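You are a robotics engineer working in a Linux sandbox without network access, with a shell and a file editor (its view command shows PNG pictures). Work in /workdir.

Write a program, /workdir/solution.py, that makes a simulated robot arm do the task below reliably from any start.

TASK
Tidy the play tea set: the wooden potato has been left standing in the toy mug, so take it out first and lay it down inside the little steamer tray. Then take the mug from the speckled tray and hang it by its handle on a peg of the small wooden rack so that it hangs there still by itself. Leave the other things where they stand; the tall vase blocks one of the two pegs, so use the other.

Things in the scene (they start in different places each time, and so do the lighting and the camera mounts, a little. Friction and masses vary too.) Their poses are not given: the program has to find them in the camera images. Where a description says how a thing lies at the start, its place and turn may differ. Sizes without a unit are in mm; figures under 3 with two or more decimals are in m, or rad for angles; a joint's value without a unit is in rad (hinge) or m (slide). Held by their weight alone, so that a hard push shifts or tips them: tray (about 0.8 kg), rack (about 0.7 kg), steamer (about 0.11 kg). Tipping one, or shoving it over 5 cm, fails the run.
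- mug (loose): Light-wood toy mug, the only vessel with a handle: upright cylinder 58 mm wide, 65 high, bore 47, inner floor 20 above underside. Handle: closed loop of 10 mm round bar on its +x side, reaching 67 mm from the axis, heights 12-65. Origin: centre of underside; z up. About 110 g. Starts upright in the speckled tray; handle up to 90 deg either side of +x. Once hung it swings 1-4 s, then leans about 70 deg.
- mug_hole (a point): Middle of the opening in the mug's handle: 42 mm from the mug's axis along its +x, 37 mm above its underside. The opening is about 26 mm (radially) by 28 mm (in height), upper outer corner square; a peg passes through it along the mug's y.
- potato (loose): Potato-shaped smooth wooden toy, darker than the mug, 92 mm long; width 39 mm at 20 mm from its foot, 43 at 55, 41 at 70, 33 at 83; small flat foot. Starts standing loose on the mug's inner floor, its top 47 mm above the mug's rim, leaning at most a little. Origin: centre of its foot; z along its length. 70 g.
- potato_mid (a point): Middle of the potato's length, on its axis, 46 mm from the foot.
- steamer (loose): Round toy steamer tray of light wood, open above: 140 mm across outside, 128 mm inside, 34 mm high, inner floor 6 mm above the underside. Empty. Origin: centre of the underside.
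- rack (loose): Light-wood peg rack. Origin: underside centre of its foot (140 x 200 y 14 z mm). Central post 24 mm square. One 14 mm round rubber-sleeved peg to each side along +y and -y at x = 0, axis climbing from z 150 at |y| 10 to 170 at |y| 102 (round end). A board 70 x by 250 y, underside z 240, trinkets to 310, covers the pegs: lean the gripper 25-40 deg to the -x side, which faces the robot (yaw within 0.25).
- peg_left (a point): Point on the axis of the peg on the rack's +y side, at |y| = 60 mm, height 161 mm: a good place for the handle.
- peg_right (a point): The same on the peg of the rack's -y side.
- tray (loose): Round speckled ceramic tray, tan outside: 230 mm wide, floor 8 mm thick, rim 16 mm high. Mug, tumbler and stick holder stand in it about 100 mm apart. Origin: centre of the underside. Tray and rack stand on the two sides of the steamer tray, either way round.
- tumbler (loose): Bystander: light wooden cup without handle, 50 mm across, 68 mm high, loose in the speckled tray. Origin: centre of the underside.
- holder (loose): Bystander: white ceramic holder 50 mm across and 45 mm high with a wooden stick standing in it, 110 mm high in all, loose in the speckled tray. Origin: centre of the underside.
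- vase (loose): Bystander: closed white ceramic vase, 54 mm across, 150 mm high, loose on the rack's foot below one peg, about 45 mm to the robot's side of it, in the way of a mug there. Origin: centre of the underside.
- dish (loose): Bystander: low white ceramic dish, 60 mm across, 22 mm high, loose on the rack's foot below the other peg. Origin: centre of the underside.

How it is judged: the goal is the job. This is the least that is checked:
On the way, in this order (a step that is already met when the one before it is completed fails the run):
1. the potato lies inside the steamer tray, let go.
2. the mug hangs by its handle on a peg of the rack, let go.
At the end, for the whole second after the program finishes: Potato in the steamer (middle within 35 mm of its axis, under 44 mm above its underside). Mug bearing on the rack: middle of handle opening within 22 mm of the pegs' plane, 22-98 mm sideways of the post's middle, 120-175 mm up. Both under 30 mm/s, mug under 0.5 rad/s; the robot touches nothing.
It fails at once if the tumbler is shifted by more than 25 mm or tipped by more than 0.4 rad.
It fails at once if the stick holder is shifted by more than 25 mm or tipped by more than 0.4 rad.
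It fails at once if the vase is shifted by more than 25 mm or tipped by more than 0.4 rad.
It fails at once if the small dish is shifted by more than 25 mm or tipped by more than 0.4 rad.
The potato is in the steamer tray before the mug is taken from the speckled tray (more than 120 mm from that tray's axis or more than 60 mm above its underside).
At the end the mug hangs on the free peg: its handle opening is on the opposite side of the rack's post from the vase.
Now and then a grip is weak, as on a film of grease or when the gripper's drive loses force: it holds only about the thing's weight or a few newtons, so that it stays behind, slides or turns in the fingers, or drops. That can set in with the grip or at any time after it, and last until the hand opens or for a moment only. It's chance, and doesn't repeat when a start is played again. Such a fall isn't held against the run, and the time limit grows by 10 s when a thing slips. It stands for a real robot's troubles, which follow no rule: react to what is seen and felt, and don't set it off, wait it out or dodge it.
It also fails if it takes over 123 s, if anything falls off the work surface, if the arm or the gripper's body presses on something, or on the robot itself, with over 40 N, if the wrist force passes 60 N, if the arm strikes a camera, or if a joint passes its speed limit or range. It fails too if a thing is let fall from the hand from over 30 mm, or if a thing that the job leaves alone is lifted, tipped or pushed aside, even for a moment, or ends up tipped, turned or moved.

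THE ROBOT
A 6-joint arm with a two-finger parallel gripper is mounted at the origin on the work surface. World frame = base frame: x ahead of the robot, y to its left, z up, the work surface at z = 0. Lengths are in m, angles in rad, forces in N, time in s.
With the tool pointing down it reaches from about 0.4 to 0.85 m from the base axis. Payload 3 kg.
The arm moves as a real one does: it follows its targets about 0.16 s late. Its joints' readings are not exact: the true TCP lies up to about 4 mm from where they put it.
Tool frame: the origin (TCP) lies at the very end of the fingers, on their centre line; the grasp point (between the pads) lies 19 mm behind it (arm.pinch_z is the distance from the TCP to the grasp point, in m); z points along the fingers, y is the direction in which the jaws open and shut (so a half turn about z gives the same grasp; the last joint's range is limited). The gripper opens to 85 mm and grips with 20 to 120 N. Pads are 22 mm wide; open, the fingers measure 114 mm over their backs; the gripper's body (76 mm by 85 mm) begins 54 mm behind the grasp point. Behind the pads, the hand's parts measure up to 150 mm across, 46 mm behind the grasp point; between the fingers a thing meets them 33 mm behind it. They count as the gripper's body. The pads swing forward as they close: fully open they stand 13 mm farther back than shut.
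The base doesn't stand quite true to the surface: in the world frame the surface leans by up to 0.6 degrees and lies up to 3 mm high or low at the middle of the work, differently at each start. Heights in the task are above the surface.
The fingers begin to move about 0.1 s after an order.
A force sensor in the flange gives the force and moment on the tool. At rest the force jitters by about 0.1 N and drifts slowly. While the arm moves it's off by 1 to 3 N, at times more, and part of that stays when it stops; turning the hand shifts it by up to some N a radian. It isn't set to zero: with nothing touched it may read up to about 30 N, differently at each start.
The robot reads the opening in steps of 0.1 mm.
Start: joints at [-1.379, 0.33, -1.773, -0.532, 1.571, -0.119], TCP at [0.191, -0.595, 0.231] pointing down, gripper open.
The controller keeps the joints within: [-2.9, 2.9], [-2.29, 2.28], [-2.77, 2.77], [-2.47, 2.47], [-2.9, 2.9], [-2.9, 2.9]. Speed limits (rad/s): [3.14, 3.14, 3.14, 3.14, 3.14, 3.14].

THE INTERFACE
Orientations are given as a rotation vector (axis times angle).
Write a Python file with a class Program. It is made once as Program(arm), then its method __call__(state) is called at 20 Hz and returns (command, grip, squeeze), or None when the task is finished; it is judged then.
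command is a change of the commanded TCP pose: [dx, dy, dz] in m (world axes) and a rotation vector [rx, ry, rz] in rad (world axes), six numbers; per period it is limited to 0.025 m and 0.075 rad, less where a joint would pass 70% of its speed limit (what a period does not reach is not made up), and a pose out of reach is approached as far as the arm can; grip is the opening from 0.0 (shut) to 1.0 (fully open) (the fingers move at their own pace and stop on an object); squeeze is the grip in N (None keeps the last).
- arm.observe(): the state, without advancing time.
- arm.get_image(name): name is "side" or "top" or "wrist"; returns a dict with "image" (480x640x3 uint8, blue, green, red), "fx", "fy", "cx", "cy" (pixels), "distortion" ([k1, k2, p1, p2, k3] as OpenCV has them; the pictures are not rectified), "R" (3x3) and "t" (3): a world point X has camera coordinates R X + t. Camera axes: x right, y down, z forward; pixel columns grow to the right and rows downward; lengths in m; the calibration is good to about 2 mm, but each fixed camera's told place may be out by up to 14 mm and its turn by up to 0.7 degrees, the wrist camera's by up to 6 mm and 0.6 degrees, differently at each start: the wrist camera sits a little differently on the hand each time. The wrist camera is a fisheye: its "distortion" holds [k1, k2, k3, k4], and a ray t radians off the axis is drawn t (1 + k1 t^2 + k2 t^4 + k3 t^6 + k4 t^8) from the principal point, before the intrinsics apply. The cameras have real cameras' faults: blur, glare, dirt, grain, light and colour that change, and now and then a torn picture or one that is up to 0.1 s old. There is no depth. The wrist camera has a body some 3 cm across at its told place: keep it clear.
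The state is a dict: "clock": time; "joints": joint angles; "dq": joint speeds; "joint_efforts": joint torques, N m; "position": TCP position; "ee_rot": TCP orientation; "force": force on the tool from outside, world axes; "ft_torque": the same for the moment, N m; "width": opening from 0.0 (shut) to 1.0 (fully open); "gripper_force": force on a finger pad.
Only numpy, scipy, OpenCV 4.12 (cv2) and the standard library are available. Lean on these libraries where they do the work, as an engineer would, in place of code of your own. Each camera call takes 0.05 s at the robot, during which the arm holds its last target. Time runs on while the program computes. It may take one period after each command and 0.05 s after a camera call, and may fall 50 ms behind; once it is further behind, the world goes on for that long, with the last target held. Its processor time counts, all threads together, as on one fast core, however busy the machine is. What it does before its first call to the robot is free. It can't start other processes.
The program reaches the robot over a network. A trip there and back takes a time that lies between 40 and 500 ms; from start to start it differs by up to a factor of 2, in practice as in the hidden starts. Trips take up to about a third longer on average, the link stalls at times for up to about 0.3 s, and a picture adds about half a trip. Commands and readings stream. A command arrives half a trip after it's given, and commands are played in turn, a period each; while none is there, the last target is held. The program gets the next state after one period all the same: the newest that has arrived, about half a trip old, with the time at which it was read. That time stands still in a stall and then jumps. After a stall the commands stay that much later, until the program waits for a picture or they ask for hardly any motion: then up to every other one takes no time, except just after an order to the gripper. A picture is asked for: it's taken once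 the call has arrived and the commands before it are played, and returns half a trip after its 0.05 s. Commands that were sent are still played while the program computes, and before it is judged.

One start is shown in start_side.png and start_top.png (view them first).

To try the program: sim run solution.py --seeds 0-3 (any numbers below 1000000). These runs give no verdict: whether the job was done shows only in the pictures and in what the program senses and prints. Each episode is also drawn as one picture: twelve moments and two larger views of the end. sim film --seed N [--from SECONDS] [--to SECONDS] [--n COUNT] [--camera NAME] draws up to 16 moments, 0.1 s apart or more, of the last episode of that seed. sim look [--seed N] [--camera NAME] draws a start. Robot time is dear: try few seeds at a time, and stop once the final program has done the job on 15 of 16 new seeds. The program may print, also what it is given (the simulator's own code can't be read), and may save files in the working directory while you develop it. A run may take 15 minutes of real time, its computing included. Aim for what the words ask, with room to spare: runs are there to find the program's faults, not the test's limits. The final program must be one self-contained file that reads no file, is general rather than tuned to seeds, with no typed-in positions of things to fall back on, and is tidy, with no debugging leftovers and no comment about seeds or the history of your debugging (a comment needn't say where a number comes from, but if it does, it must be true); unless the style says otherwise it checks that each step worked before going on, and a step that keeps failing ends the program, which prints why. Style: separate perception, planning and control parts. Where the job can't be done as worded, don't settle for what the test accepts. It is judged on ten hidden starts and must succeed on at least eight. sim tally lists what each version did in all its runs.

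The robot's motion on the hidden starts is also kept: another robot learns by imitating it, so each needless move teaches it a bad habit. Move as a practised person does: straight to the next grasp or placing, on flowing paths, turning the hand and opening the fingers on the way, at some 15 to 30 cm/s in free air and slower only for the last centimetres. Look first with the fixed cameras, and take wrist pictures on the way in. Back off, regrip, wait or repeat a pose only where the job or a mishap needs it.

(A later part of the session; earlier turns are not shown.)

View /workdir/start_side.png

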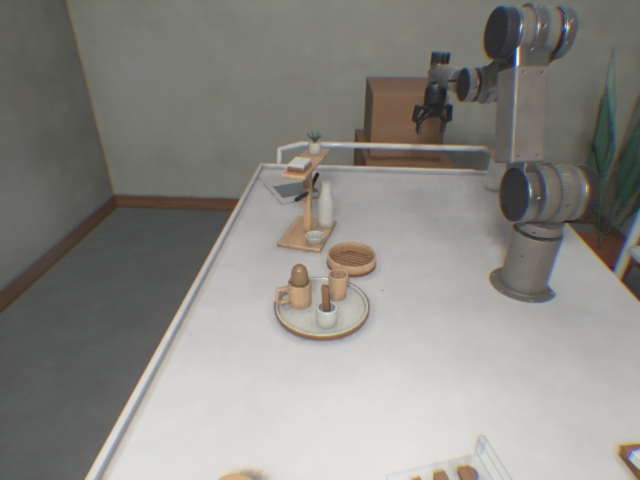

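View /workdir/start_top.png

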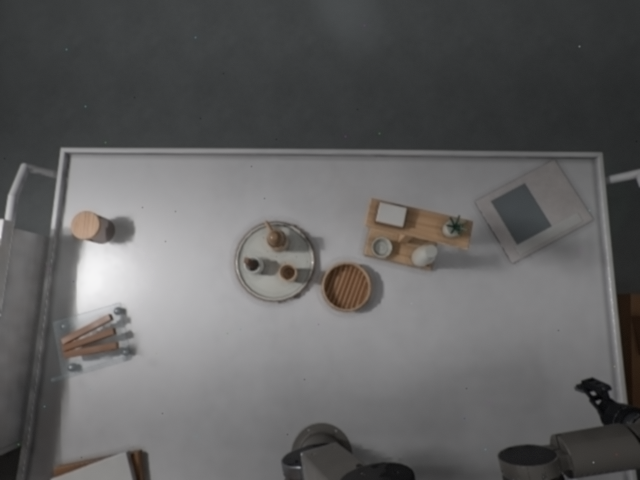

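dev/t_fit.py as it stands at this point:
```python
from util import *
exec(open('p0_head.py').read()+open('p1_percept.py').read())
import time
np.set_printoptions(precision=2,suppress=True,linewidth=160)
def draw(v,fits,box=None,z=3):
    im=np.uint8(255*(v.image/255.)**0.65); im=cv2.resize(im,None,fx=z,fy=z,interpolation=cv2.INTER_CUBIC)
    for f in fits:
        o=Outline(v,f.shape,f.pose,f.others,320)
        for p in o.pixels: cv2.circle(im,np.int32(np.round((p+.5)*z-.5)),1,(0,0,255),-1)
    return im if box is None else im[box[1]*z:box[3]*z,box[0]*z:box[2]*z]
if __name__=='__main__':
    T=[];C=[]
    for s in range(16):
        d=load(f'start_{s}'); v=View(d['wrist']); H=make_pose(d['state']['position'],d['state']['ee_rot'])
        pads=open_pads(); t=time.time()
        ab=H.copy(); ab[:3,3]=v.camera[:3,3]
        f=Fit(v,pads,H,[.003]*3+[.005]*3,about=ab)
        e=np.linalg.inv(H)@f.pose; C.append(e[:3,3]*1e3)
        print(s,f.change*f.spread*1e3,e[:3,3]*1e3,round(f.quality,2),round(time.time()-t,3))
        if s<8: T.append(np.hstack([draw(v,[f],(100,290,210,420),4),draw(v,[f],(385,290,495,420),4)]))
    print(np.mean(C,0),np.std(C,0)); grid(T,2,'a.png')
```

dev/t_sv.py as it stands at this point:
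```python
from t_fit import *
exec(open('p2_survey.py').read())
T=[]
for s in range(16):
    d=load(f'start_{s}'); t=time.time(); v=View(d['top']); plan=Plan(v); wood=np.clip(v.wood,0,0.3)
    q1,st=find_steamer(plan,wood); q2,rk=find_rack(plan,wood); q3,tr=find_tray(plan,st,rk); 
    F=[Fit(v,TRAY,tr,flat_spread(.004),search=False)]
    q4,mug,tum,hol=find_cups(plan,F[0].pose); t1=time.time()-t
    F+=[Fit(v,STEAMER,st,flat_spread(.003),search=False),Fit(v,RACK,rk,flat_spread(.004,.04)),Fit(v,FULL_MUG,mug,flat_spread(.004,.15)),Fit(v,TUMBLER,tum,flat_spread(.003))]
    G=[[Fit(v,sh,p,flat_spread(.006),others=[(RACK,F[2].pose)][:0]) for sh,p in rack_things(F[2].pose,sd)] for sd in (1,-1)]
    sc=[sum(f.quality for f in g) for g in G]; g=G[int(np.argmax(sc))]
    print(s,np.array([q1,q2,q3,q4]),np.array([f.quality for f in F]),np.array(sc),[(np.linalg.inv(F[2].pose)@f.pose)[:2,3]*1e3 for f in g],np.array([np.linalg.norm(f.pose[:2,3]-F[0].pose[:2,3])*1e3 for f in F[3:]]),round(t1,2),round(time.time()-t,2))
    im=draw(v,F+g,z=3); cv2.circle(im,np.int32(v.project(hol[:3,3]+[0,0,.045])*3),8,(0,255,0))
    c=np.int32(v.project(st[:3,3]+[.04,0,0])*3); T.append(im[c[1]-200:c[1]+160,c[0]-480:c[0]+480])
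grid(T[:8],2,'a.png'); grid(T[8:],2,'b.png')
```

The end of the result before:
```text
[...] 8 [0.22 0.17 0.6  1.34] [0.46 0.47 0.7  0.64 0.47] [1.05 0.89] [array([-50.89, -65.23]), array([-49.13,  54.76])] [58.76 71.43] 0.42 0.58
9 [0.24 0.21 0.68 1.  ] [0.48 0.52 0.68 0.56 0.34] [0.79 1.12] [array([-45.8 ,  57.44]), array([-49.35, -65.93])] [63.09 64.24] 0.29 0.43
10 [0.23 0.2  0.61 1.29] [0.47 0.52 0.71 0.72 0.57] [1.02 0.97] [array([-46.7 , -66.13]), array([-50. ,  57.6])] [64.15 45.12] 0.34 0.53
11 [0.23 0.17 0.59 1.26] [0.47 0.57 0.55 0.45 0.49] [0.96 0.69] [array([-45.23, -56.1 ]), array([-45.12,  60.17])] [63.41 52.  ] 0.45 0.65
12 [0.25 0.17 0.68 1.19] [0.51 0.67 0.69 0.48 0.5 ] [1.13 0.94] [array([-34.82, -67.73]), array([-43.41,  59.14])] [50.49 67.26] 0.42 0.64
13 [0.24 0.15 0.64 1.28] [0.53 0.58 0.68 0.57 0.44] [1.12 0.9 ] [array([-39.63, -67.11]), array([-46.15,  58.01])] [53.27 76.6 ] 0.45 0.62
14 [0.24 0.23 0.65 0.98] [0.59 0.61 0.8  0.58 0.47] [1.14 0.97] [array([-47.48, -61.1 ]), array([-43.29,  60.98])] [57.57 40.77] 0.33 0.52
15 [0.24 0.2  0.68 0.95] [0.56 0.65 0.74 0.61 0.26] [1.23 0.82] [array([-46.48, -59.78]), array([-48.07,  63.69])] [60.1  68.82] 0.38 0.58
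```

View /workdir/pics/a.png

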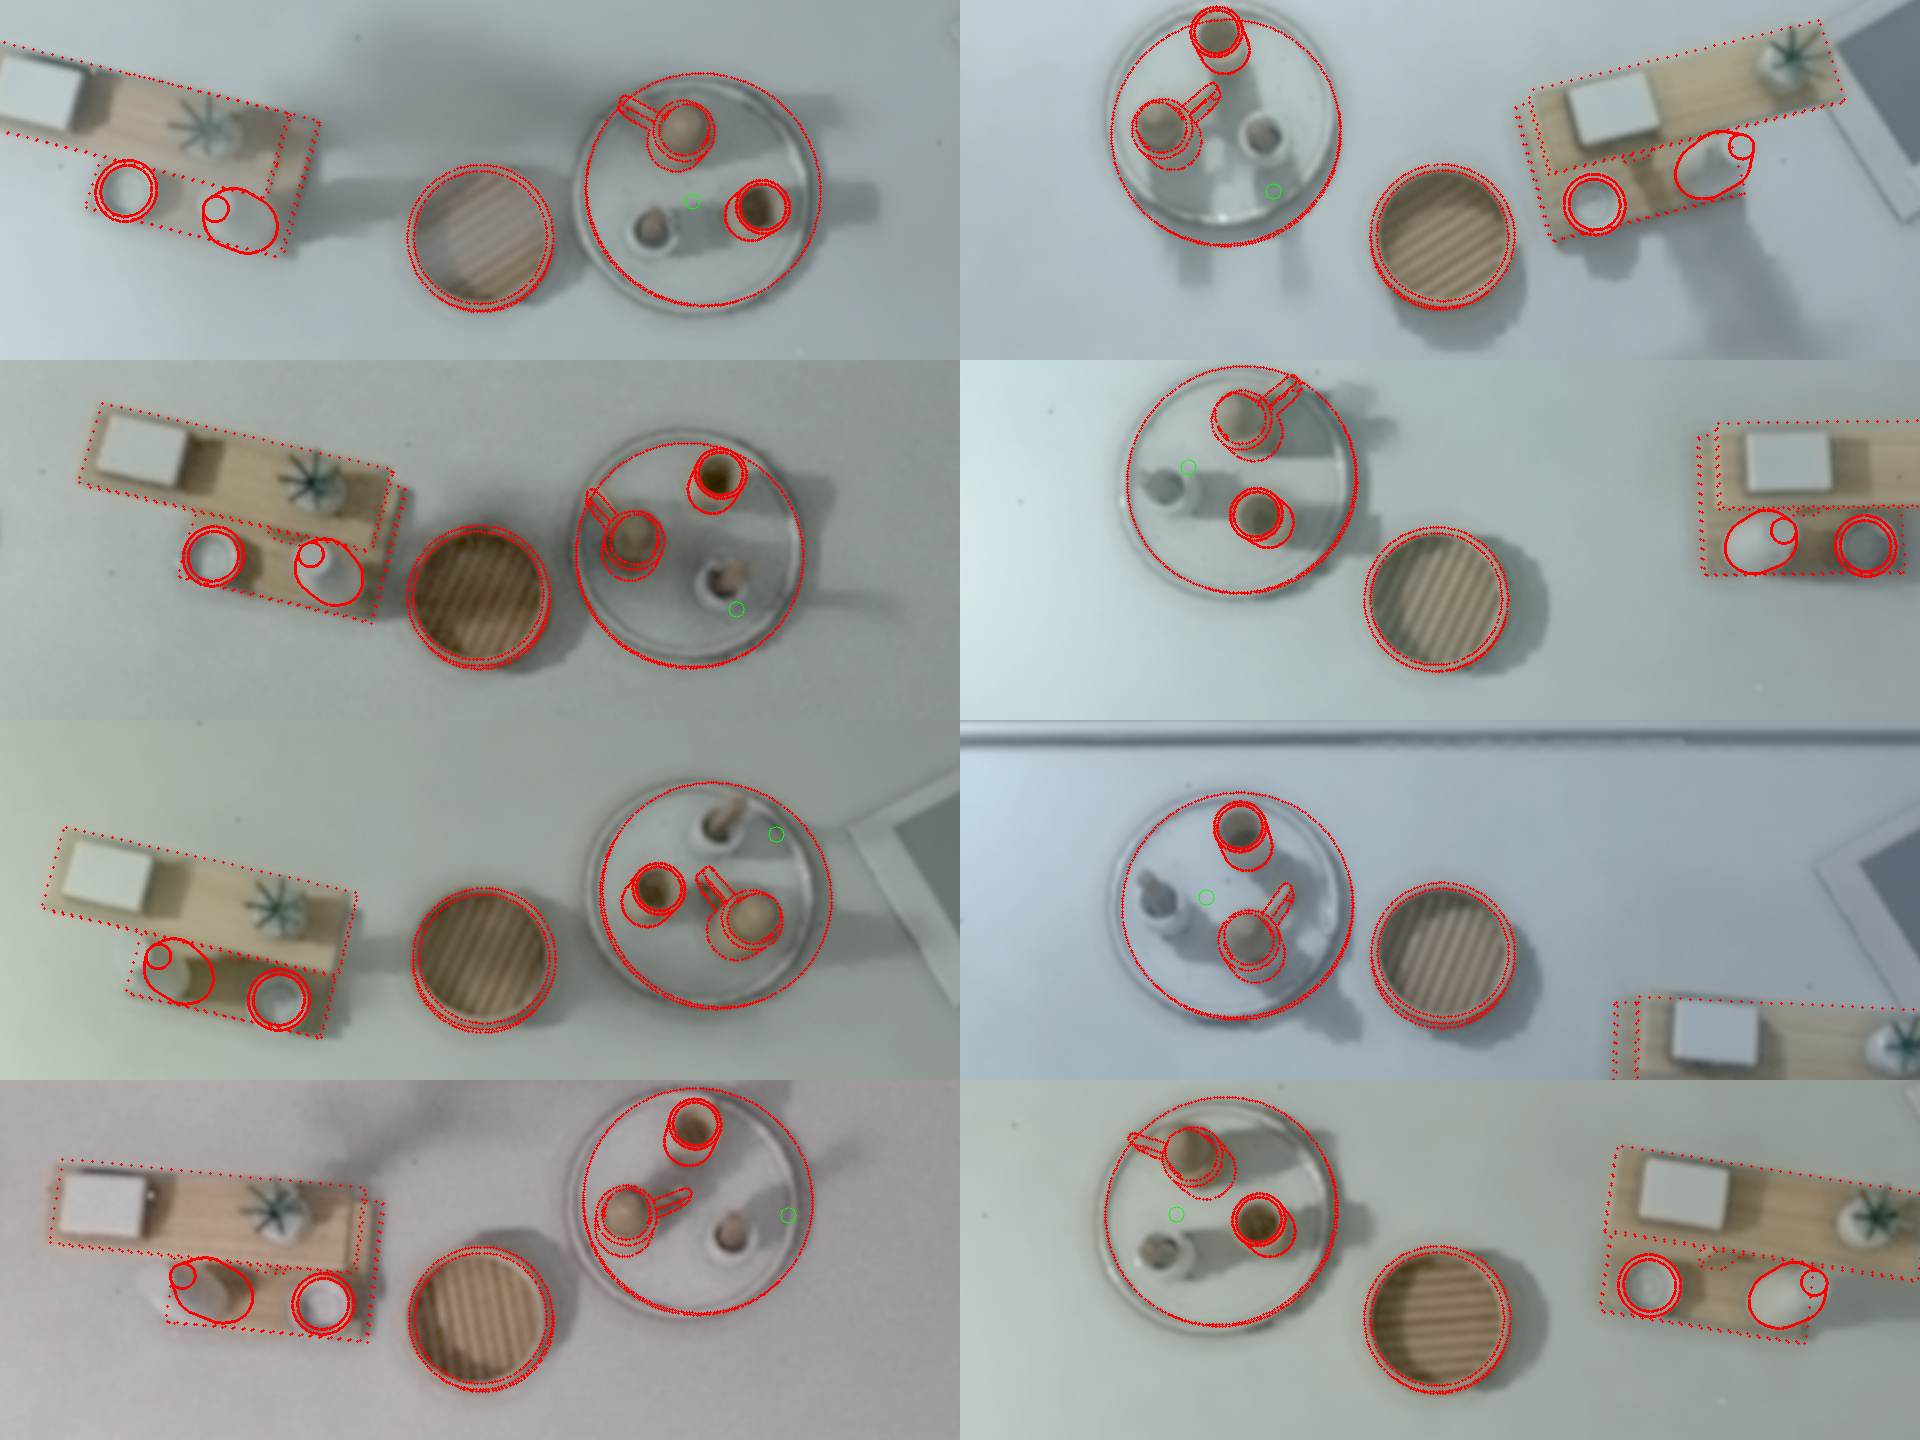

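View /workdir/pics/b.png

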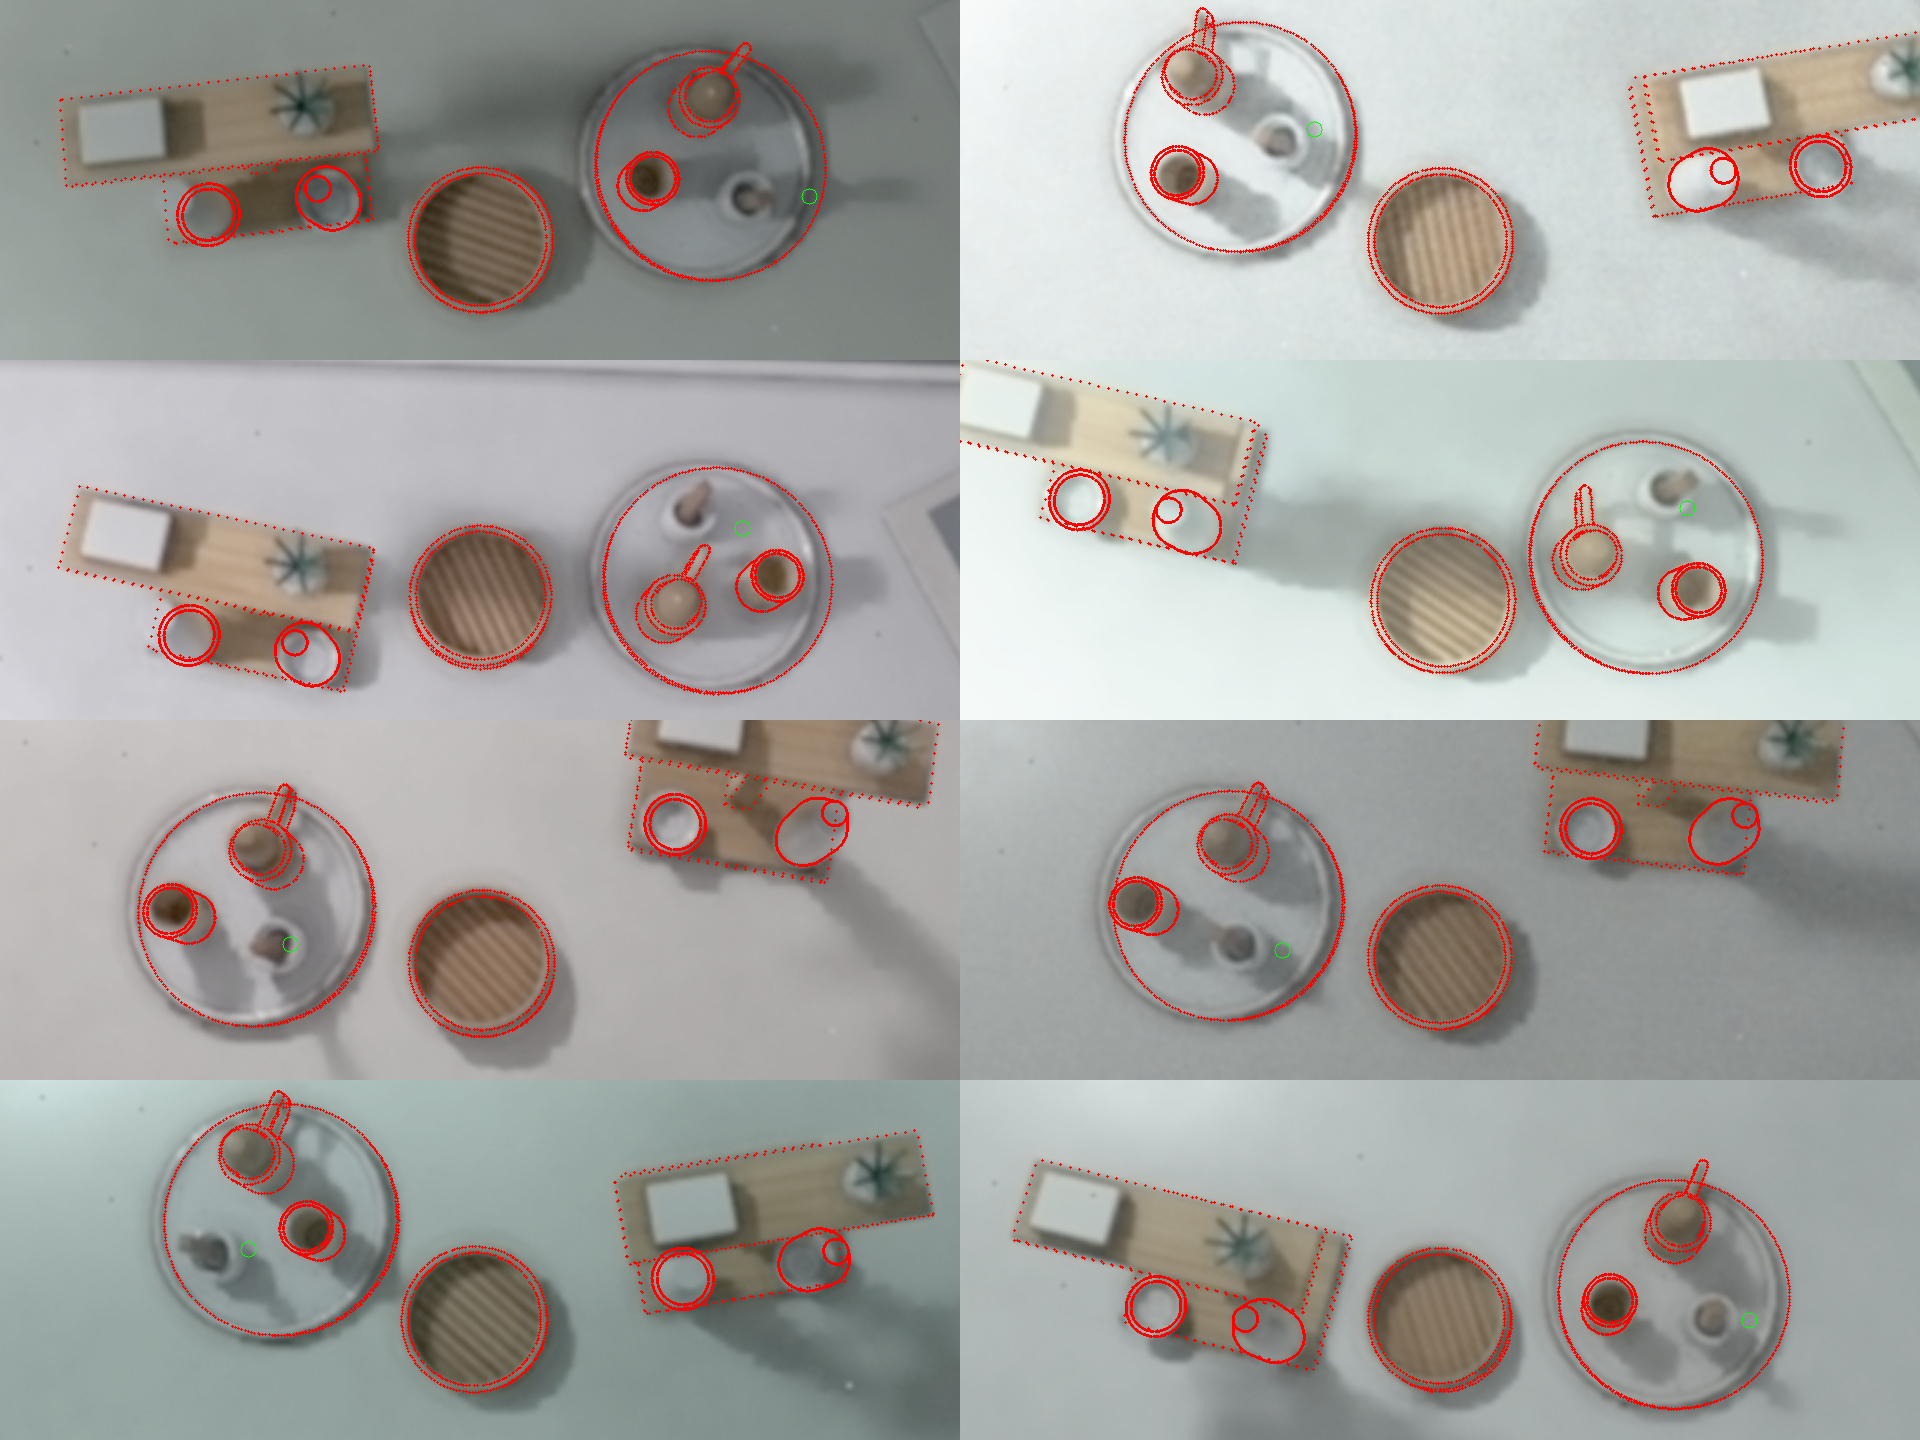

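```bash
cd /workdir/dev; cat > t_v.py <<'E'
from t_fit import *
exec(open('p2_survey.py').read())
truth=[1,1,1,-1,-1,1,-1,1,-1,-1,-1,1,1,1,-1,1]
def occl(view,rack):
    foot=np.array(list(product(np.linspace(-.066,.066,34),np.linspace(-.096,.096,48),[.0145])))
    P=transform(rack,foot); eye=view.camera[:3,3]
    def hid(things):
        h=np.zeros(len(P),bool)
        for sh,p in things:
            into=np.linalg.inv(p)
            for so in sh.solids: h|=so.hides(transform(into,eye),transform(into,P))
        return h
    a,b=hid(rack_things(rack,1)),hid(rack_things(rack,-1)); ok=~hid([(RACK,rack)])
    w=sample(view.wood,view.project(P)[None])[0]; w=np.clip(w/np.median(w[ok&~a&~b]),0,1)
    A,B=ok&b&~a,ok&a&~b
    return ((w[A]-.5).sum()-(w[B]-.5).sum())/(A.sum()+B.sum()+20)*2
T=[]
for s in range(16):
    d=load(f'start_{s}'); v=View(d['top']); plan=Plan(v); wood=np.clip(v.wood,0,0.3)
    q2,rk=find_rack(plan,wood); rk=Fit(v,RACK,rk,flat_spread(.004,.04)).pose
    sv=View(d['side']); f=Fit(sv,RACK,rk,flat_spread(.012,.02,.006))
    r=np.hypot(*plan.window(.04)); x,y=plan.window(.04); L=plan.level(v.light,.034)
    sec=[plan.contrast(L,(abs(r-.0275)<.0025)&(x*np.cos(a)+y*np.sin(a)>.7*r),(abs(r-.019)<.003)&(x*np.cos(a)+y*np.sin(a)>.7*r)) for a in np.arange(6)*np.pi/3]
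    m=np.mean(np.clip(sec,-.05,.05),0)/.05
    ring_=[plan.best(m,plan.distance(rack_things(rk,sd)[1][1])<.009)[0] for sd in (1,-1)]
    G=[[Fit(sv,sh,p,flat_spread(.003),others=[(RACK,f.pose)]) for sh,p in rack_things(f.pose,sd)] for sd in (1,-1)]
    sc=[g[0].quality for g in G]
    print(s,np.array([occl(v,rk),occl(sv,f.pose),ring_[0]-ring_[1],sc[0]-sc[1]])*truth[s],np.array(ring_),round(f.quality,2),(f.pose-rk)[:3,3]*1e3)
    im=draw(sv,[f]+G[truth[s]<0],z=3); c=np.int32(sv.project(rk[:3,3]+[0,0,.15])*3); T.append(im[c[1]-300:c[1]+340,c[0]-190:c[0]+190])
grid(T[:10],5,'a.png')
E
python3 t_v.py
```

View /workdir/pics/a.png

```text
0 [0.   0.63 0.07 0.15] [0.58 0.51] 0.59 [-15.34  -2.45  -3.54]
1 [ 0.17 -0.03  0.5   0.32] [0.72 0.23] 0.58 [ 2.52 -7.74  1.87]
2 [ 0.01  0.5  -0.28  0.45] [0.   0.28] 0.55 [-0.29  5.4  -2.81]
3 [0.17 0.53 1.31 0.33] [-0.77  0.54] 0.72 [-1.82 -1.2   3.16]
4 [ 0.13  0.7  -0.27  0.34] [0.52 0.25] 0.52 [ 8.32  3.91 -2.57]
5 [0.23 0.41 1.05 0.31] [ 0.67 -0.38] 0.57 [ 8.79  6.04 -3.65]
6 [ 0.24  0.71 -0.83  0.43] [0.98 0.16] 0.61 [ 4.92  5.81 -1.56]
7 [0.31 0.29 1.59 0.06] [ 0.97 -0.62] 0.66 [ 9.99  4.64 -3.76]
8 [ 0.43  0.74 -0.25  0.32] [0.78 0.53] 0.64 [ -8.02 -12.07   1.21]
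9 [0.06 0.65 1.56 0.14] [-0.87  0.69] 0.6 [ -4.42  19.43 -11.07]
10 [ 0.43  0.78 -0.36  0.54] [0.71 0.35] 0.52 [-0.4  11.63 -4.37]
11 [ 0.07  0.68 -0.12  0.32] [0.2  0.32] 0.57 [32.26  1.03 -0.61]
12 [0.4  0.39 1.04 0.28] [ 0.73 -0.3 ] 0.68 [13.96 -9.39  3.42]
13 [0.44 0.4  1.08 0.21] [ 0.7  -0.37] 0.63 [-16.09  -7.15   1.87]
14 [-0.2   0.51  1.21  0.25] [-0.51  0.7 ] 0.7 [ 11.31 -11.81   0.41]
15 [0.01 0.6  0.08 0.13] [0.09 0.  ] 0.6 [-4.5   1.48 -3.06]
```

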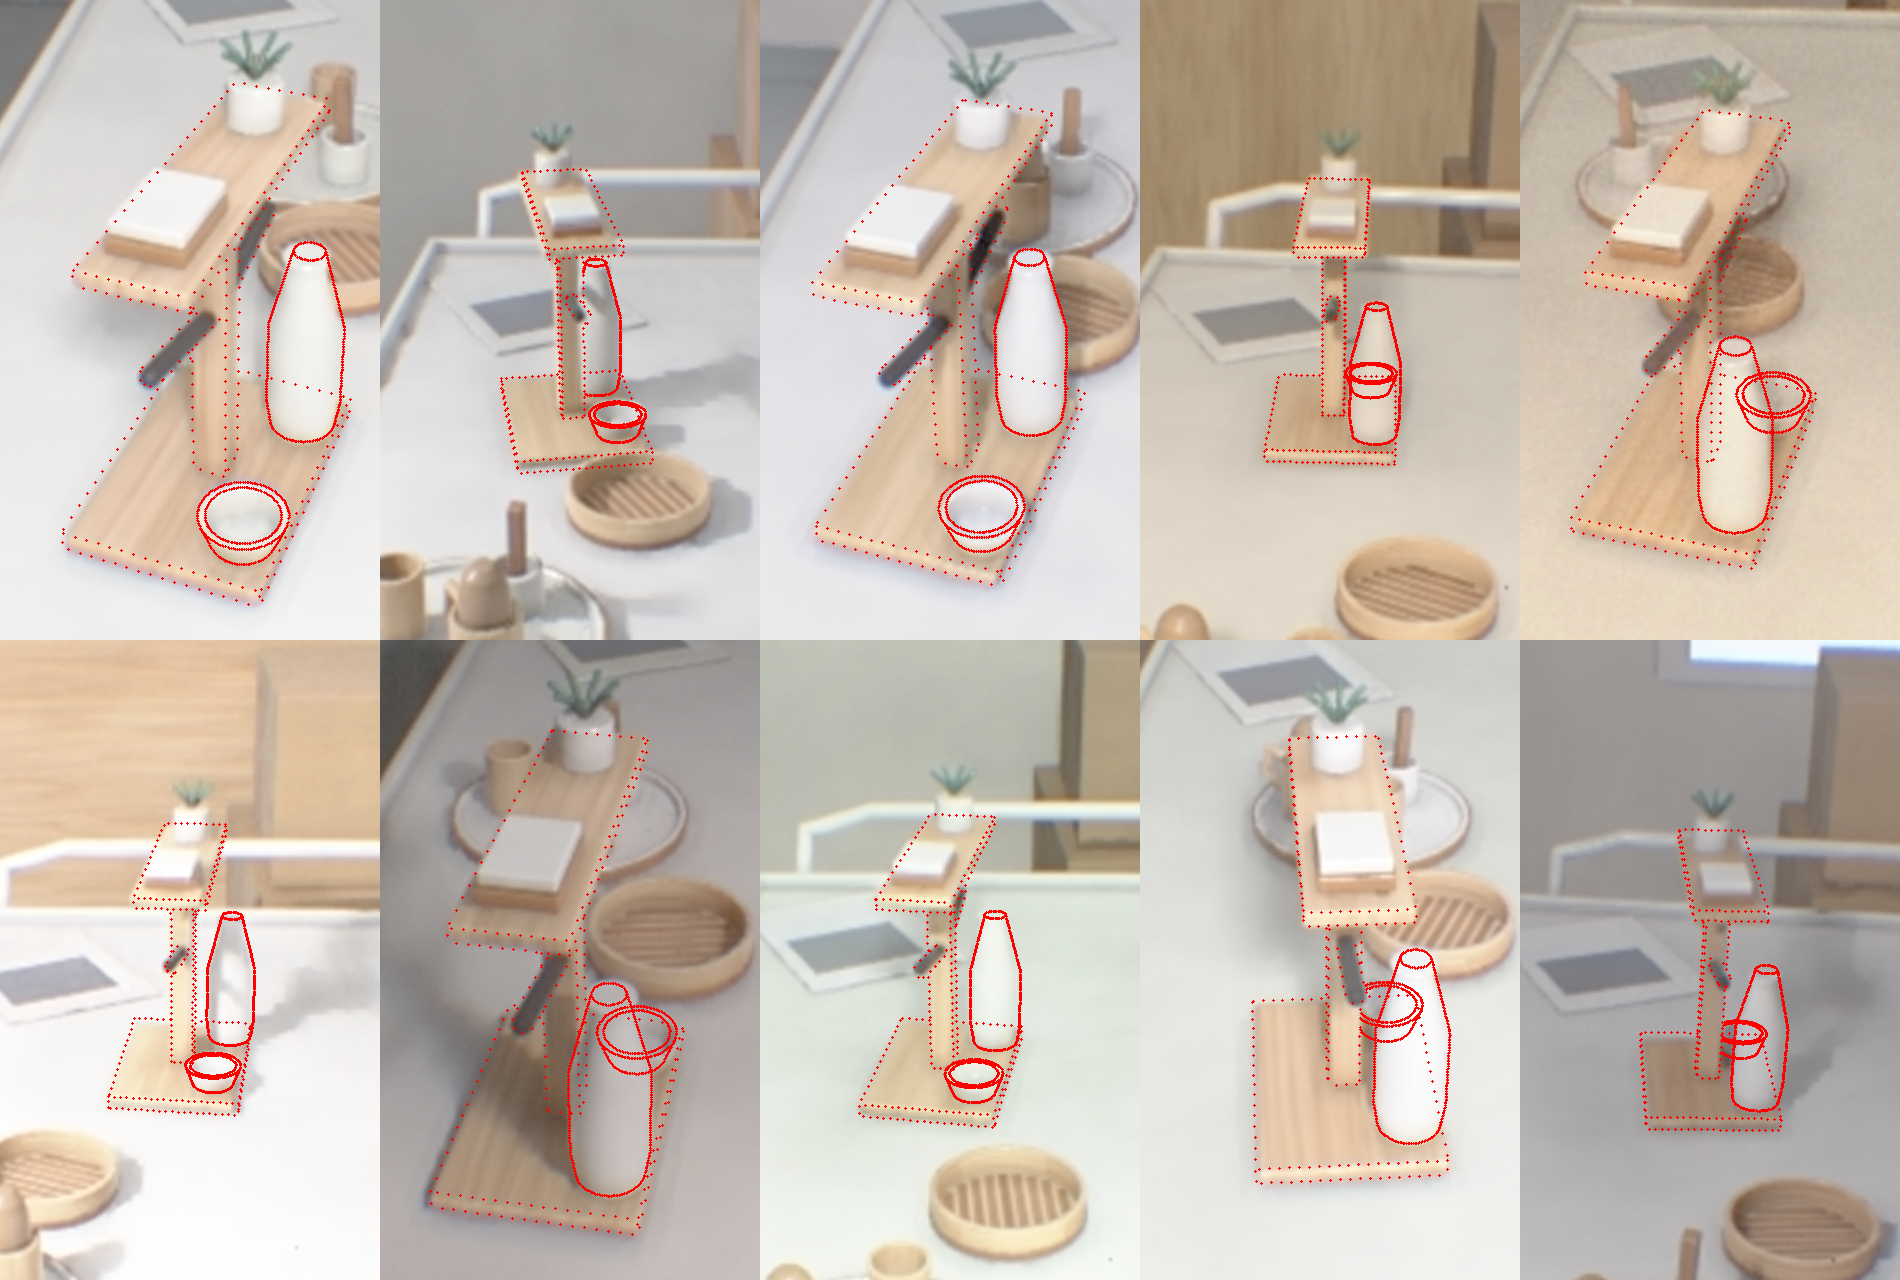

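```bash
cd /workdir/dev; cat > t_w.py <<'E'
from t_fit import *
exec(open('p2_survey.py').read())
d=load('start_1'); v=View(d['top']); plan=Plan(v); wood=np.clip(v.wood,0,0.3)
q1,st=find_steamer(plan,wood); q2,rk=find_rack(plan,wood); q3,tr=find_tray(plan,st,rk); q4,mug,tum,hol=find_cups(plan,tr)
mug=Fit(v,FULL_MUG,mug,flat_spread(.004,.15)).pose; rk=Fit(v,RACK,rk,flat_spread(.004,.04)).pose; st=Fit(v,STEAMER,st,flat_spread(.003),search=False).pose
log,shots=load('mot1'); W=[s for s in shots if s[0]=='wrist']
v=View(W[0][1]); H=make_pose(W[0][2]['position'],W[0][2]['ee_rot']); ab=H.copy(); ab[:3,3]=v.camera[:3,3]
f=Fit(v,open_pads(),H,[.003]*3+[.006]*3,about=ab); told=np.linalg.inv(H)@v.camera; true=np.linalg.inv(f.pose)@v.camera
T=[]
for i in (1,2,3,5,6,8):
    v=View(W[i][1]); H=v.camera@np.linalg.inv(told); v.camera=H@true; v.screens=[(hand_shape(round(W[i][2]['width']*85)),H)]
    F=[]
    for n,sh,p,sp in (('mug',FULL_MUG,mug,flat_spread(.01,.12,.003,.005)),('tray',TRAY,tr,flat_spread(.01,0,.003,.005)),('st',STEAMER,st,flat_spread(.01,0,.003,.005)),('rack',RACK,rk,flat_spread(.01,.02,.003,.008))):
        t=time.time(); f=Fit(v,sh,p,sp,others=rack_things(rk,1) if n=='rack' else ())
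        if f.share>.1: F.append(f); print(i,n,(f.pose-p)[:3,3]*1e3,Rotation.from_matrix((f.pose@np.linalg.inv(p))[:3,:3]).as_rotvec()*1e3,round(f.quality,2),round(f.share,2),round(time.time()-t,3))
    if i in (2,3): T.append(draw(v,F,(220,100,620,400),z=2*2)[::1,::1]); T[-1]=cv2.resize(T[-1],(1000,750),interpolation=cv2.INTER_AREA)
    if i in (5,6): T.append(cv2.resize(draw(v,F,z=2),(1000,750),interpolation=cv2.INTER_AREA))
grid(T,2,'a.png')
E
python3 t_w.py
```

View /workdir/pics/a.png

```text
1 mug [ 17.02 -19.78  -2.96] [-0.32 -0.91 -7.36] 0.39 0.65 0.069
1 tray [ 19.09 -19.46   1.94] [ 0.07 -0.5   0.  ] 0.41 0.55 0.021
1 st [ 13.95 -24.06   1.26] [0.06 0.19 0.  ] 0.47 0.57 0.02
2 mug [ 17.19 -19.95  -3.22] [ -1.14  -0.26 -21.6 ] 0.67 0.66 0.061
2 tray [ 26.46 -19.47   4.66] [-1.13 -0.26  0.  ] 0.87 0.55 0.034
2 st [ 14.12 -24.74  -0.35] [-0.53  0.9   0.  ] 0.51 0.57 0.025
3 mug [ 15.99 -20.54  -5.37] [-1.48  2.07  0.81] 0.58 0.67 0.067
3 tray [ 27.56 -16.89  -6.51] [1.09 0.34 0.  ] 0.69 0.75 0.021
3 rack [ 7.93  1.72 -0.24] [0.04 0.13 1.15] 0.29 0.12 0.012
5 mug [ 14.33 -22.8   -4.07] [   0.92   -0.11 -125.29] 0.47 0.68 0.058
5 tray [ 27.78 -22.56  -0.43] [-0.44  0.85  0.  ] 0.6 1.0 0.037
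5 st [  8.52 -21.69  -2.  ] [-0.19  0.29  0.  ] 0.44 0.65 0.031
5 rack [ 10.57 -21.57   1.91] [1.89 2.09 4.71] 0.35 0.48 0.037
6 mug [ 11.67 -21.35  -0.84] [ -0.01   0.53 -88.72] 0.32 0.52 0.062
6 tray [ 25.63 -20.65  -3.13] [-2.    1.94  0.  ] 0.48 0.94 0.035
6 st [  4.62 -26.67  -0.17] [0.23 0.09 0.  ] 0.56 0.45 0.024
6 rack [ 11.22 -24.96   1.93] [ -0.5    3.9  -24.13] 0.2 0.42 0.023
8 mug [ 14.91 -17.94  -0.29] [ -0.61   0.71 -28.98] 0.53 0.63 0.045
8 tray [ 24.89 -23.25  -3.64] [ 0.22 -0.1   0.  ] 0.6 1.0 0.024
8 st [ 12.41 -22.82  -1.36] [0.51 0.55 0.  ] 0.65 1.0 0.023
8 rack [  9.77 -22.91   2.13] [1.37 1.   3.42] 0.53 0.14 0.013
```

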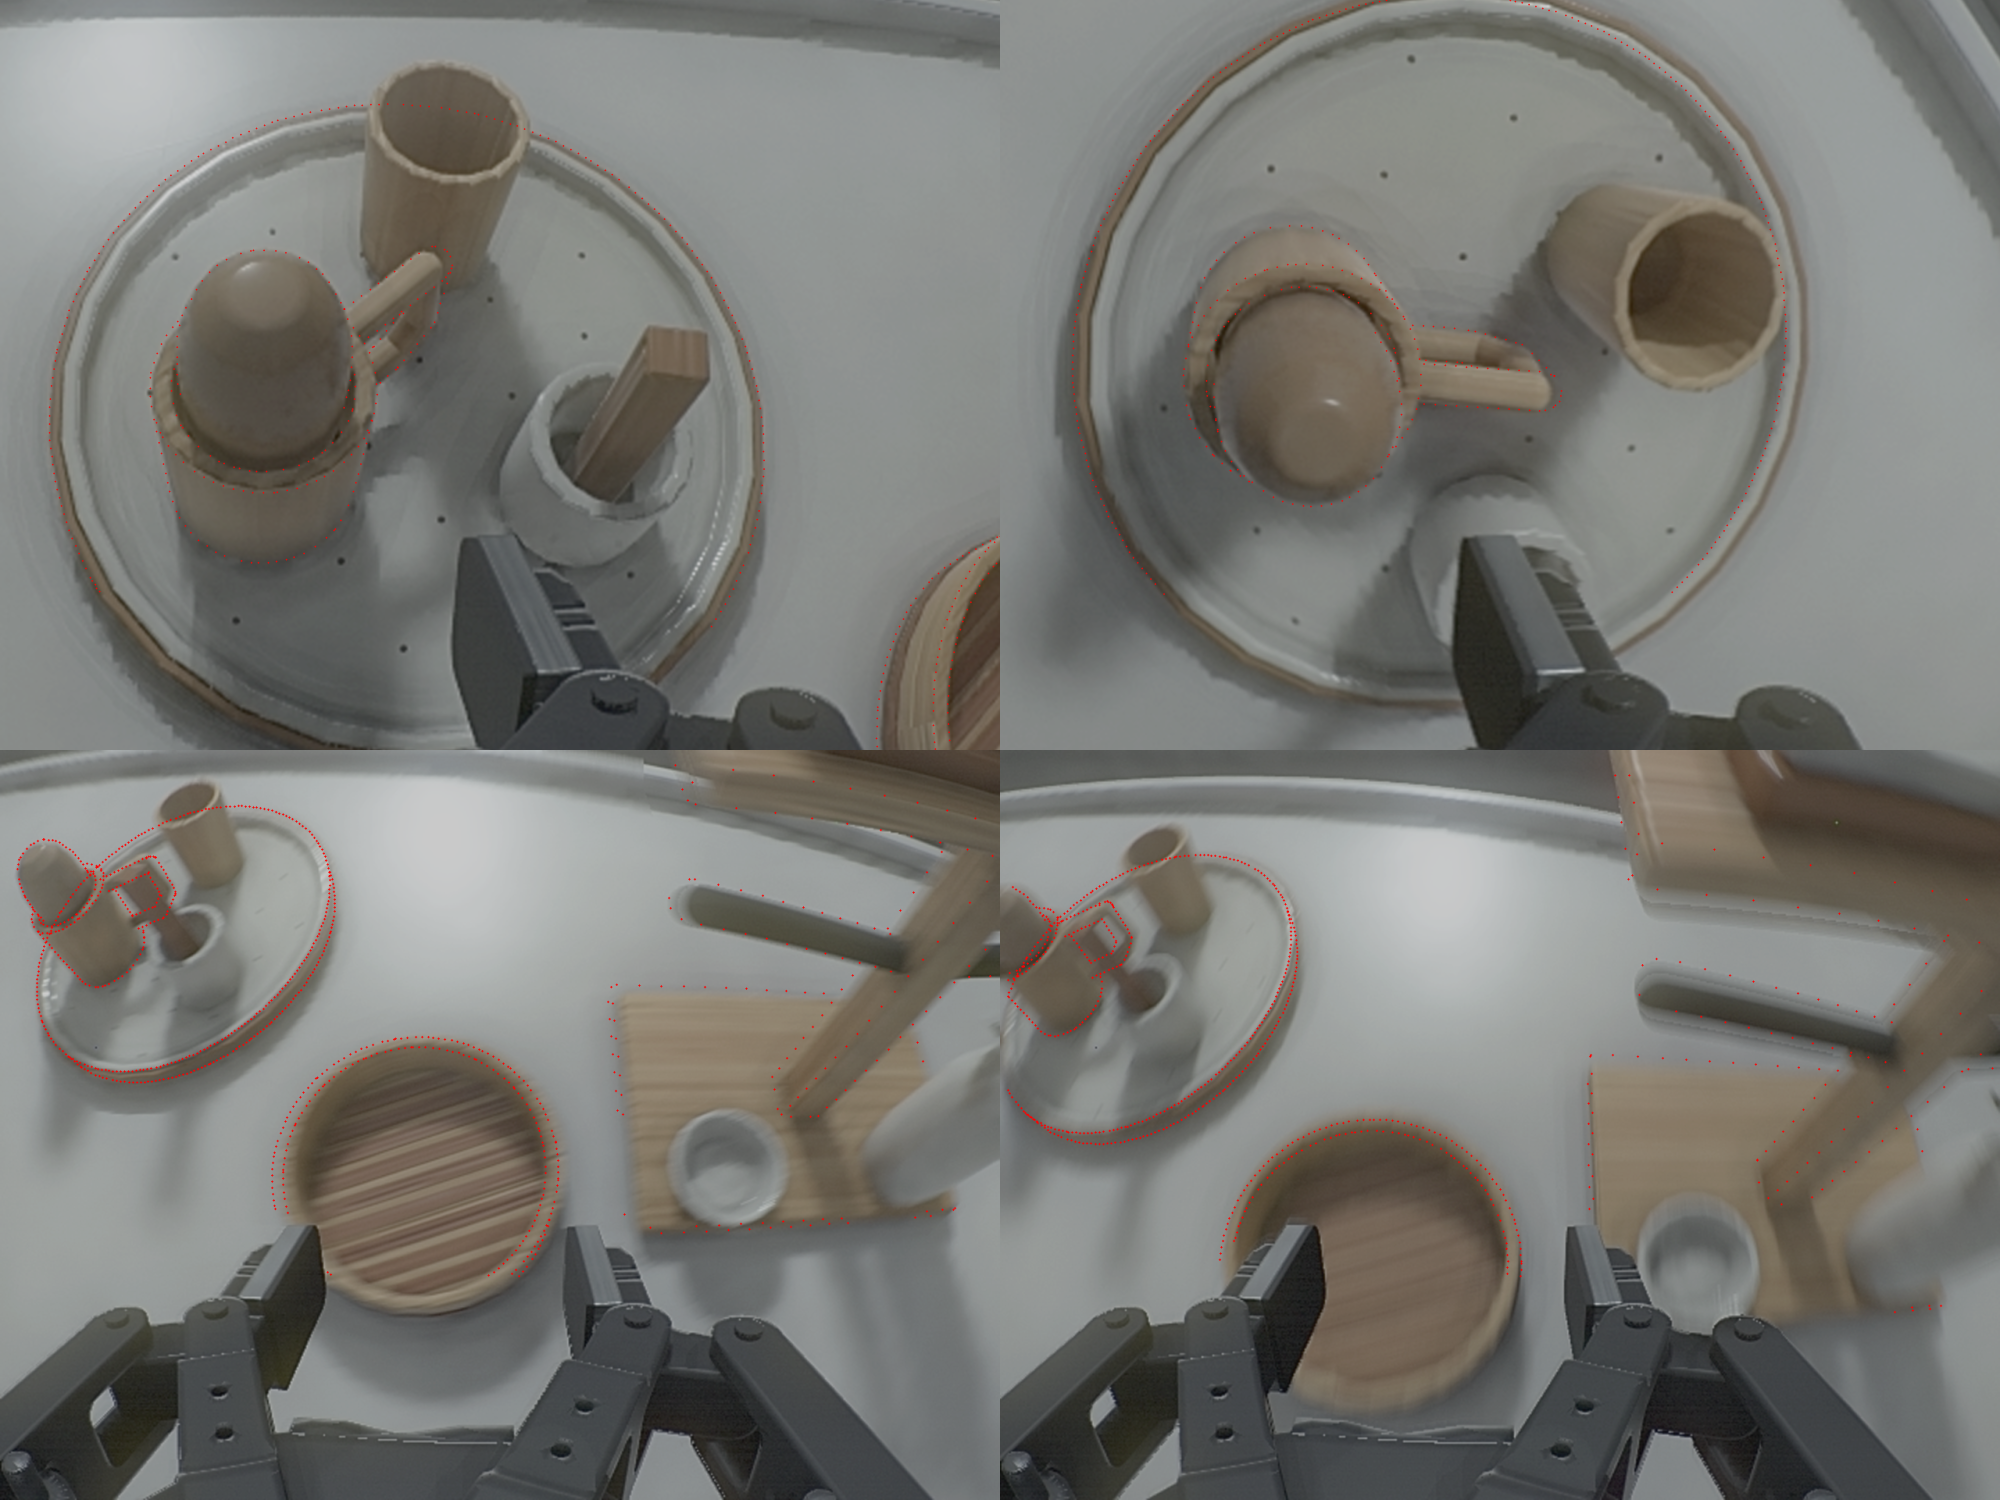

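```bash
cd /workdir/dev; cat > t_tr.py <<'E'
exec(open('k2.py').read().split("log,shots=")[0])
log,shots=load('mot1')
np.set_printoptions(precision=1,suppress=True,linewidth=200)
Qc=np.array([ik(l[1],Rot.from_rotvec(l[2]).as_matrix())[0] for l in log]); Qm=np.array([l[0]['joints'] for l in log]); t=np.array([l[0]['clock'] for l in log])
i0=np.searchsorted(t,6.9)
for i in range(i0,i0+26): print(round(t[i],3),(Qc[i]-Qc[i0-1])*1e3,(Qm[i]-Qc[i0-1])*1e3,(log[i][0]['position']-log[i0-1][1])*1e3)
for i in range(len(log)-22,len(log)): print(round(t[i],3),(Qc[i]-Qc[-1])*1e3,(Qm[i]-Qc[-1])*1e3,(log[i][0]['position']-log[-1][1])*1e3)
print([(round(l[0]['clock'],2),round(l[0]['width']*85,1),l[3],round(l[0]['gripper_force'],1)) for l in log if 18.6<l[0]['clock']<20.6])
E
python3 t_tr.py
```

```text
7.008 [-1.1 -3.6 -0.7  5.7  2.8 -3.8] [-0.3  0.1  0.  -2.5 -0.8  0.3] [ 0.1 -0.2  0.7]
7.042 [ -3.   -9.6  -1.9  15.2   7.4 -10.1] [-0.4  0.1 -0.  -2.5 -0.8  0.3] [ 0.1 -0.2  0.7]
7.092 [ -5.6 -18.   -3.3  28.6  13.8 -19. ] [-0.3  0.  -0.  -2.5 -0.8  0.2] [ 0.1 -0.2  0.7]
7.167 [ -8.9 -28.7  -5.   46.   21.7 -30.3] [-0.3  0.1  0.  -2.4 -0.9  0.3] [ 0.1 -0.2  0.7]
7.225 [-12.8 -41.7  -6.8  67.5  31.2 -43.9] [-0.3  0.1 -0.  -2.4 -0.9  0.3] [ 0.1 -0.2  0.6]
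7.275 [-17.1 -57.   -8.4  93.2  41.8 -59.9] [-0.4  0.1  0.  -2.3 -0.8  0.3] [ 0.1 -0.2  0.6]
7.325 [-22.  -74.3  -9.7 123.2  53.6 -78.2] [-0.4  0.  -0.  -1.3 -0.8  0.3] [ 0.1 -0.2  0.3]
7.358 [-27.2 -93.7 -10.5 157.5  66.2 -98.6] [-0.4  0.1 -0.   0.5 -0.8  0.3] [ 0.  -0.2 -0.3]
7.408 [ -32.7 -114.9  -10.4  196.3   79.5 -121.1] [-0.3  0.   0.   5.3 -0.8  0.3] [-0.  -0.2 -1.8]
7.467 [ -38.3 -137.8   -9.4  239.5   93.1 -145.4] [-0.3 -2.5 -0.  14.4  0.8 -6.1] [ 0.1  0.2 -3.3]
7.517 [ -44.  -162.1   -7.   287.1  106.8 -171.5] [ -0.4  -7.9   0.   22.6   6.3 -12.7] [ 0.4  1.6 -2.8]
7.567 [ -49.7 -187.4   -3.1  338.8  120.5 -199.2] [ -1.2 -16.1  -0.   34.2  12.9 -20.9] [ 1.1  2.8 -1.7]
7.617 [ -55.3 -213.4    2.6  394.5  133.8 -228.3] [ -4.1 -26.9   0.   50.4  20.6 -31.8] [ 2.3  3.1 -0.6]
7.675 [ -60.7 -239.7   10.3  453.8  146.5 -258.6] [ -8.3 -42.   -0.1  74.7  30.8 -47. ] [4.  3.2 0.5]
7.708 [ -65.8 -266.    20.1  516.4  158.5 -289.9] [-11.1 -51.8  -0.9  91.3  37.5 -57.2] [4.7 3.3 0.7]
7.775 [ -70.6 -291.7   32.2  581.7  169.6 -322. ] [-17.3 -74.3  -2.4 130.3  52.5 -80.8] [6.4 3.3 1.1]
7.808 [ -75.  -316.4   46.5  649.2  179.7 -354.6] [-20.6 -86.8  -2.8 152.7  60.5 -94. ] [7.3 3.3 1.3]
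7.867 [ -78.9 -339.7   63.2  718.2  188.6 -387.5] [ -26.7 -110.8   -2.9  196.6   75.4 -119.3] [8.9 3.3 1.6]
7.925 [ -82.4 -361.4   82.   788.2  196.4 -420.5] [ -33.2 -136.9   -2.9  246.4   90.8 -147.3] [10.3  3.2  1.4]
7.967 [ -85.5 -381.   103.   858.5  202.8 -453.2] [ -37.8 -156.6   -2.9  285.6  101.9 -168.7] [11.   3.   0.9]
8.025 [ -88.  -398.4  125.8  928.4  208.1 -485.6] [ -44.3 -185.4   -1.9  345.2  117.4 -200.6] [11.7  2.6 -0.2]
8.067 [ -90.1 -413.5  150.2  997.3  212.1 -517.3] [ -48.8 -206.6    2.2  391.   128.2 -224.5] [13.   2.6 -0.2]
8.125 [ -91.8 -426.1  175.9 1064.8  215.  -548.1] [ -55.  -236.6   11.   459.1  142.8 -259.3] [15.2  2.6  0.1]
8.175 [ -93.1 -436.5  202.7 1130.2  216.9 -577.9] [ -60.  -262.2   21.   521.   154.5 -290.3] [17.3  2.6  0.4]
8.225 [ -94.  -444.5  230.  1193.1  217.8 -606.5] [ -64.7 -287.3   33.1  585.5  165.4 -322. ] [19.3  2.6  0.8]
8.275 [ -94.6 -450.5  257.7 1253.1  217.8 -633.7] [ -69.  -311.4   47.5  652.1  175.2 -354.2] [21.4  2.6  1.1]
23.075 [ -27.3  -86.  -174.1 -211.5   49.6 -151.9] [-130.8 -202.7 -457.6 -610.9  221.1 -488.9] [ -3.8 -30.6 -13.1]
23.125 [ -22.2  -72.7 -146.5 -177.1   40.1 -126.3] [-117.8 -189.9 -426.2 -568.8  196.1 -449.8] [ -2.6 -28.3 -11.9]
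23.183 [ -17.7  -60.1 -120.7 -145.1   31.8 -103. ] [-103.8 -174.4 -389.  -519.   169.1 -405.2] [ -1.3 -25.7 -10.6]
23.233 [ -13.8  -48.4  -96.8 -115.8   24.6  -81.8] [ -92.7 -160.8 -356.9 -476.2  148.  -368.2] [ -0.2 -23.5  -9.6]
23.275 [-10.4 -37.7 -75.1 -89.5  18.5 -62.9] [ -84.3 -149.2 -330.2 -440.9  131.7 -338.3] [  0.7 -21.8  -8.7]
23.333 [ -7.6 -28.1 -55.9 -66.3  13.4 -46.4] [ -73.4 -132.8 -293.1 -391.8  110.8 -298. ] [  1.8 -19.4  -7.6]
23.375 [ -5.2 -19.8 -39.2 -46.3   9.1 -32.3] [ -66.4 -121.  -266.9 -357.6   97.3 -270.5] [  2.6 -17.9  -6.8]
23.408 [ -3.3 -12.8 -25.3 -29.8   5.8 -20.7] [ -61.1 -111.6 -246.2 -330.8   87.3 -249.3] [  3.2 -16.6  -6.2]
23.45 [ -1.8  -7.2 -14.3 -16.8   3.2 -11.7] [ -55.2 -100.1 -221.  -298.1   75.7 -223.7] [  3.9 -15.2  -5.5]
23.517 [-0.8 -3.2 -6.4 -7.5  1.4 -5.2] [ -46.6  -81.9 -182.  -248.3   59.3 -185.6] [  5.  -13.1  -4.4]
23.567 [-0.2 -0.8 -1.6 -1.9  0.4 -1.3] [ -41.   -68.9 -154.3 -213.2   48.7 -159.2] [  5.7 -11.6  -3.7]
23.625 [0. 0. 0. 0. 0. 0.] [ -35.2  -54.4 -124.  -175.3   37.9 -130.9] [  6.4 -10.   -2.9]
23.675 [0. 0. 0. 0. 0. 0.] [ -31.   -42.7  -99.9 -145.5   29.9 -109.2] [ 7.  -8.8 -2.4]
24.15 [0. 0. 0. 0. 0. 0.] [-15.    9.8   8.4 -13.3  -2.2 -18.5] [ 9.6 -4.5  0.7]
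24.192 [0. 0. 0. 0. 0. 0.] [-14.9  10.2   9.3 -12.2  -2.6 -17.9] [ 9.6 -4.5  0.7]
24.25 [0. 0. 0. 0. 0. 0.] [-14.9  10.4  10.2 -11.1  -2.9 -17.5] [ 9.6 -4.5  0.8]
24.292 [0. 0. 0. 0. 0. 0.] [-14.9  10.6  10.6 -10.6  -3.1 -17.4] [ 9.6 -4.6  0.9]
24.35 [0. 0. 0. 0. 0. 0.] [-14.9  10.7  10.9 -10.2  -3.3 -17.2] [ 9.7 -4.6  0.9]
24.392 [0. 0. 0. 0. 0. 0.] [-14.9  10.7  11.  -10.   -3.4 -17.2] [ 9.7 -4.6  0.9]
24.442 [0. 0. 0. 0. 0. 0.] [-14.9  10.8  11.1  -9.8  -3.5 -17.2] [ 9.7 -4.6  0.9]
24.492 [0. 0. 0. 0. 0. 0.] [-14.8  10.8  11.3  -9.6  -3.6 -17.2] [ 9.7 -4.7  1. ]
24.542 [0. 0. 0. 0. 0. 0.] [-14.8  10.8  11.4  -9.5  -3.7 -17.2] [ 9.7 -4.6  1. ]
[(18.62, 57.8, 0.0, 0.0), (18.66, 57.8, 0.0, 0.0), (18.72, 57.8, 0.0, 0.0), (18.77, 57.8, 0.0, 0.0), (18.81, 57.8, 0.0, 0.0), (18.88, 57.8, 0.0, 0.0), (18.93, 56.4, 0.0, 0.0), (18.97, 50.8, 0.0, 0.0), (19.02, 43.4, 0.0, 0.0), (19.06, 37.2, 0.0, 0.0), (19.12, 28.5, 0.0, 0.0), (19.18, 19.8, 0.0, 0.0), (19.22, 13.4, 0.0, 0.0), (19.27, 6.0, 0.0, 0.0), (19.3, 1.2, 0.0, 0.0), (19.37, 0.0, 0.0, 0.0), (19.41, 0.0, 0.0, 0.0), (19.46, 0.0, 0.0, 0.0), (19.51, 0.0, 0.0, 0.0), (19.57, 0.0, 0.0, 0.0), (19.62, 0.0, 0.0, 0.0), (19.66, 0.0, 0.0, 0.0), (19.72, 0.0, 0.0, 0.0), (19.76, 0.0, 0.0, 0.0), (19.81, 0.0, 0.0, 0.0), (19.87, 0.0, 0.0, 0.0), (19.9, 0.0, 0.0, 0.0), (19.97, 0.0, 0.0, 0.0), (20.02, 0.0, 0.0, 0.0), (20.06, 0.0, 0.0, 0.0), (20.11, 0.0, 0.0, 0.0), (20.18, 0.0, 0.0, 0.0), (20.22, 0.0, 0.0, 0.0), (20.27, 0.0, 0.0, 0.0), (20.32, 0.0, 0.5, 0.0)]
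```

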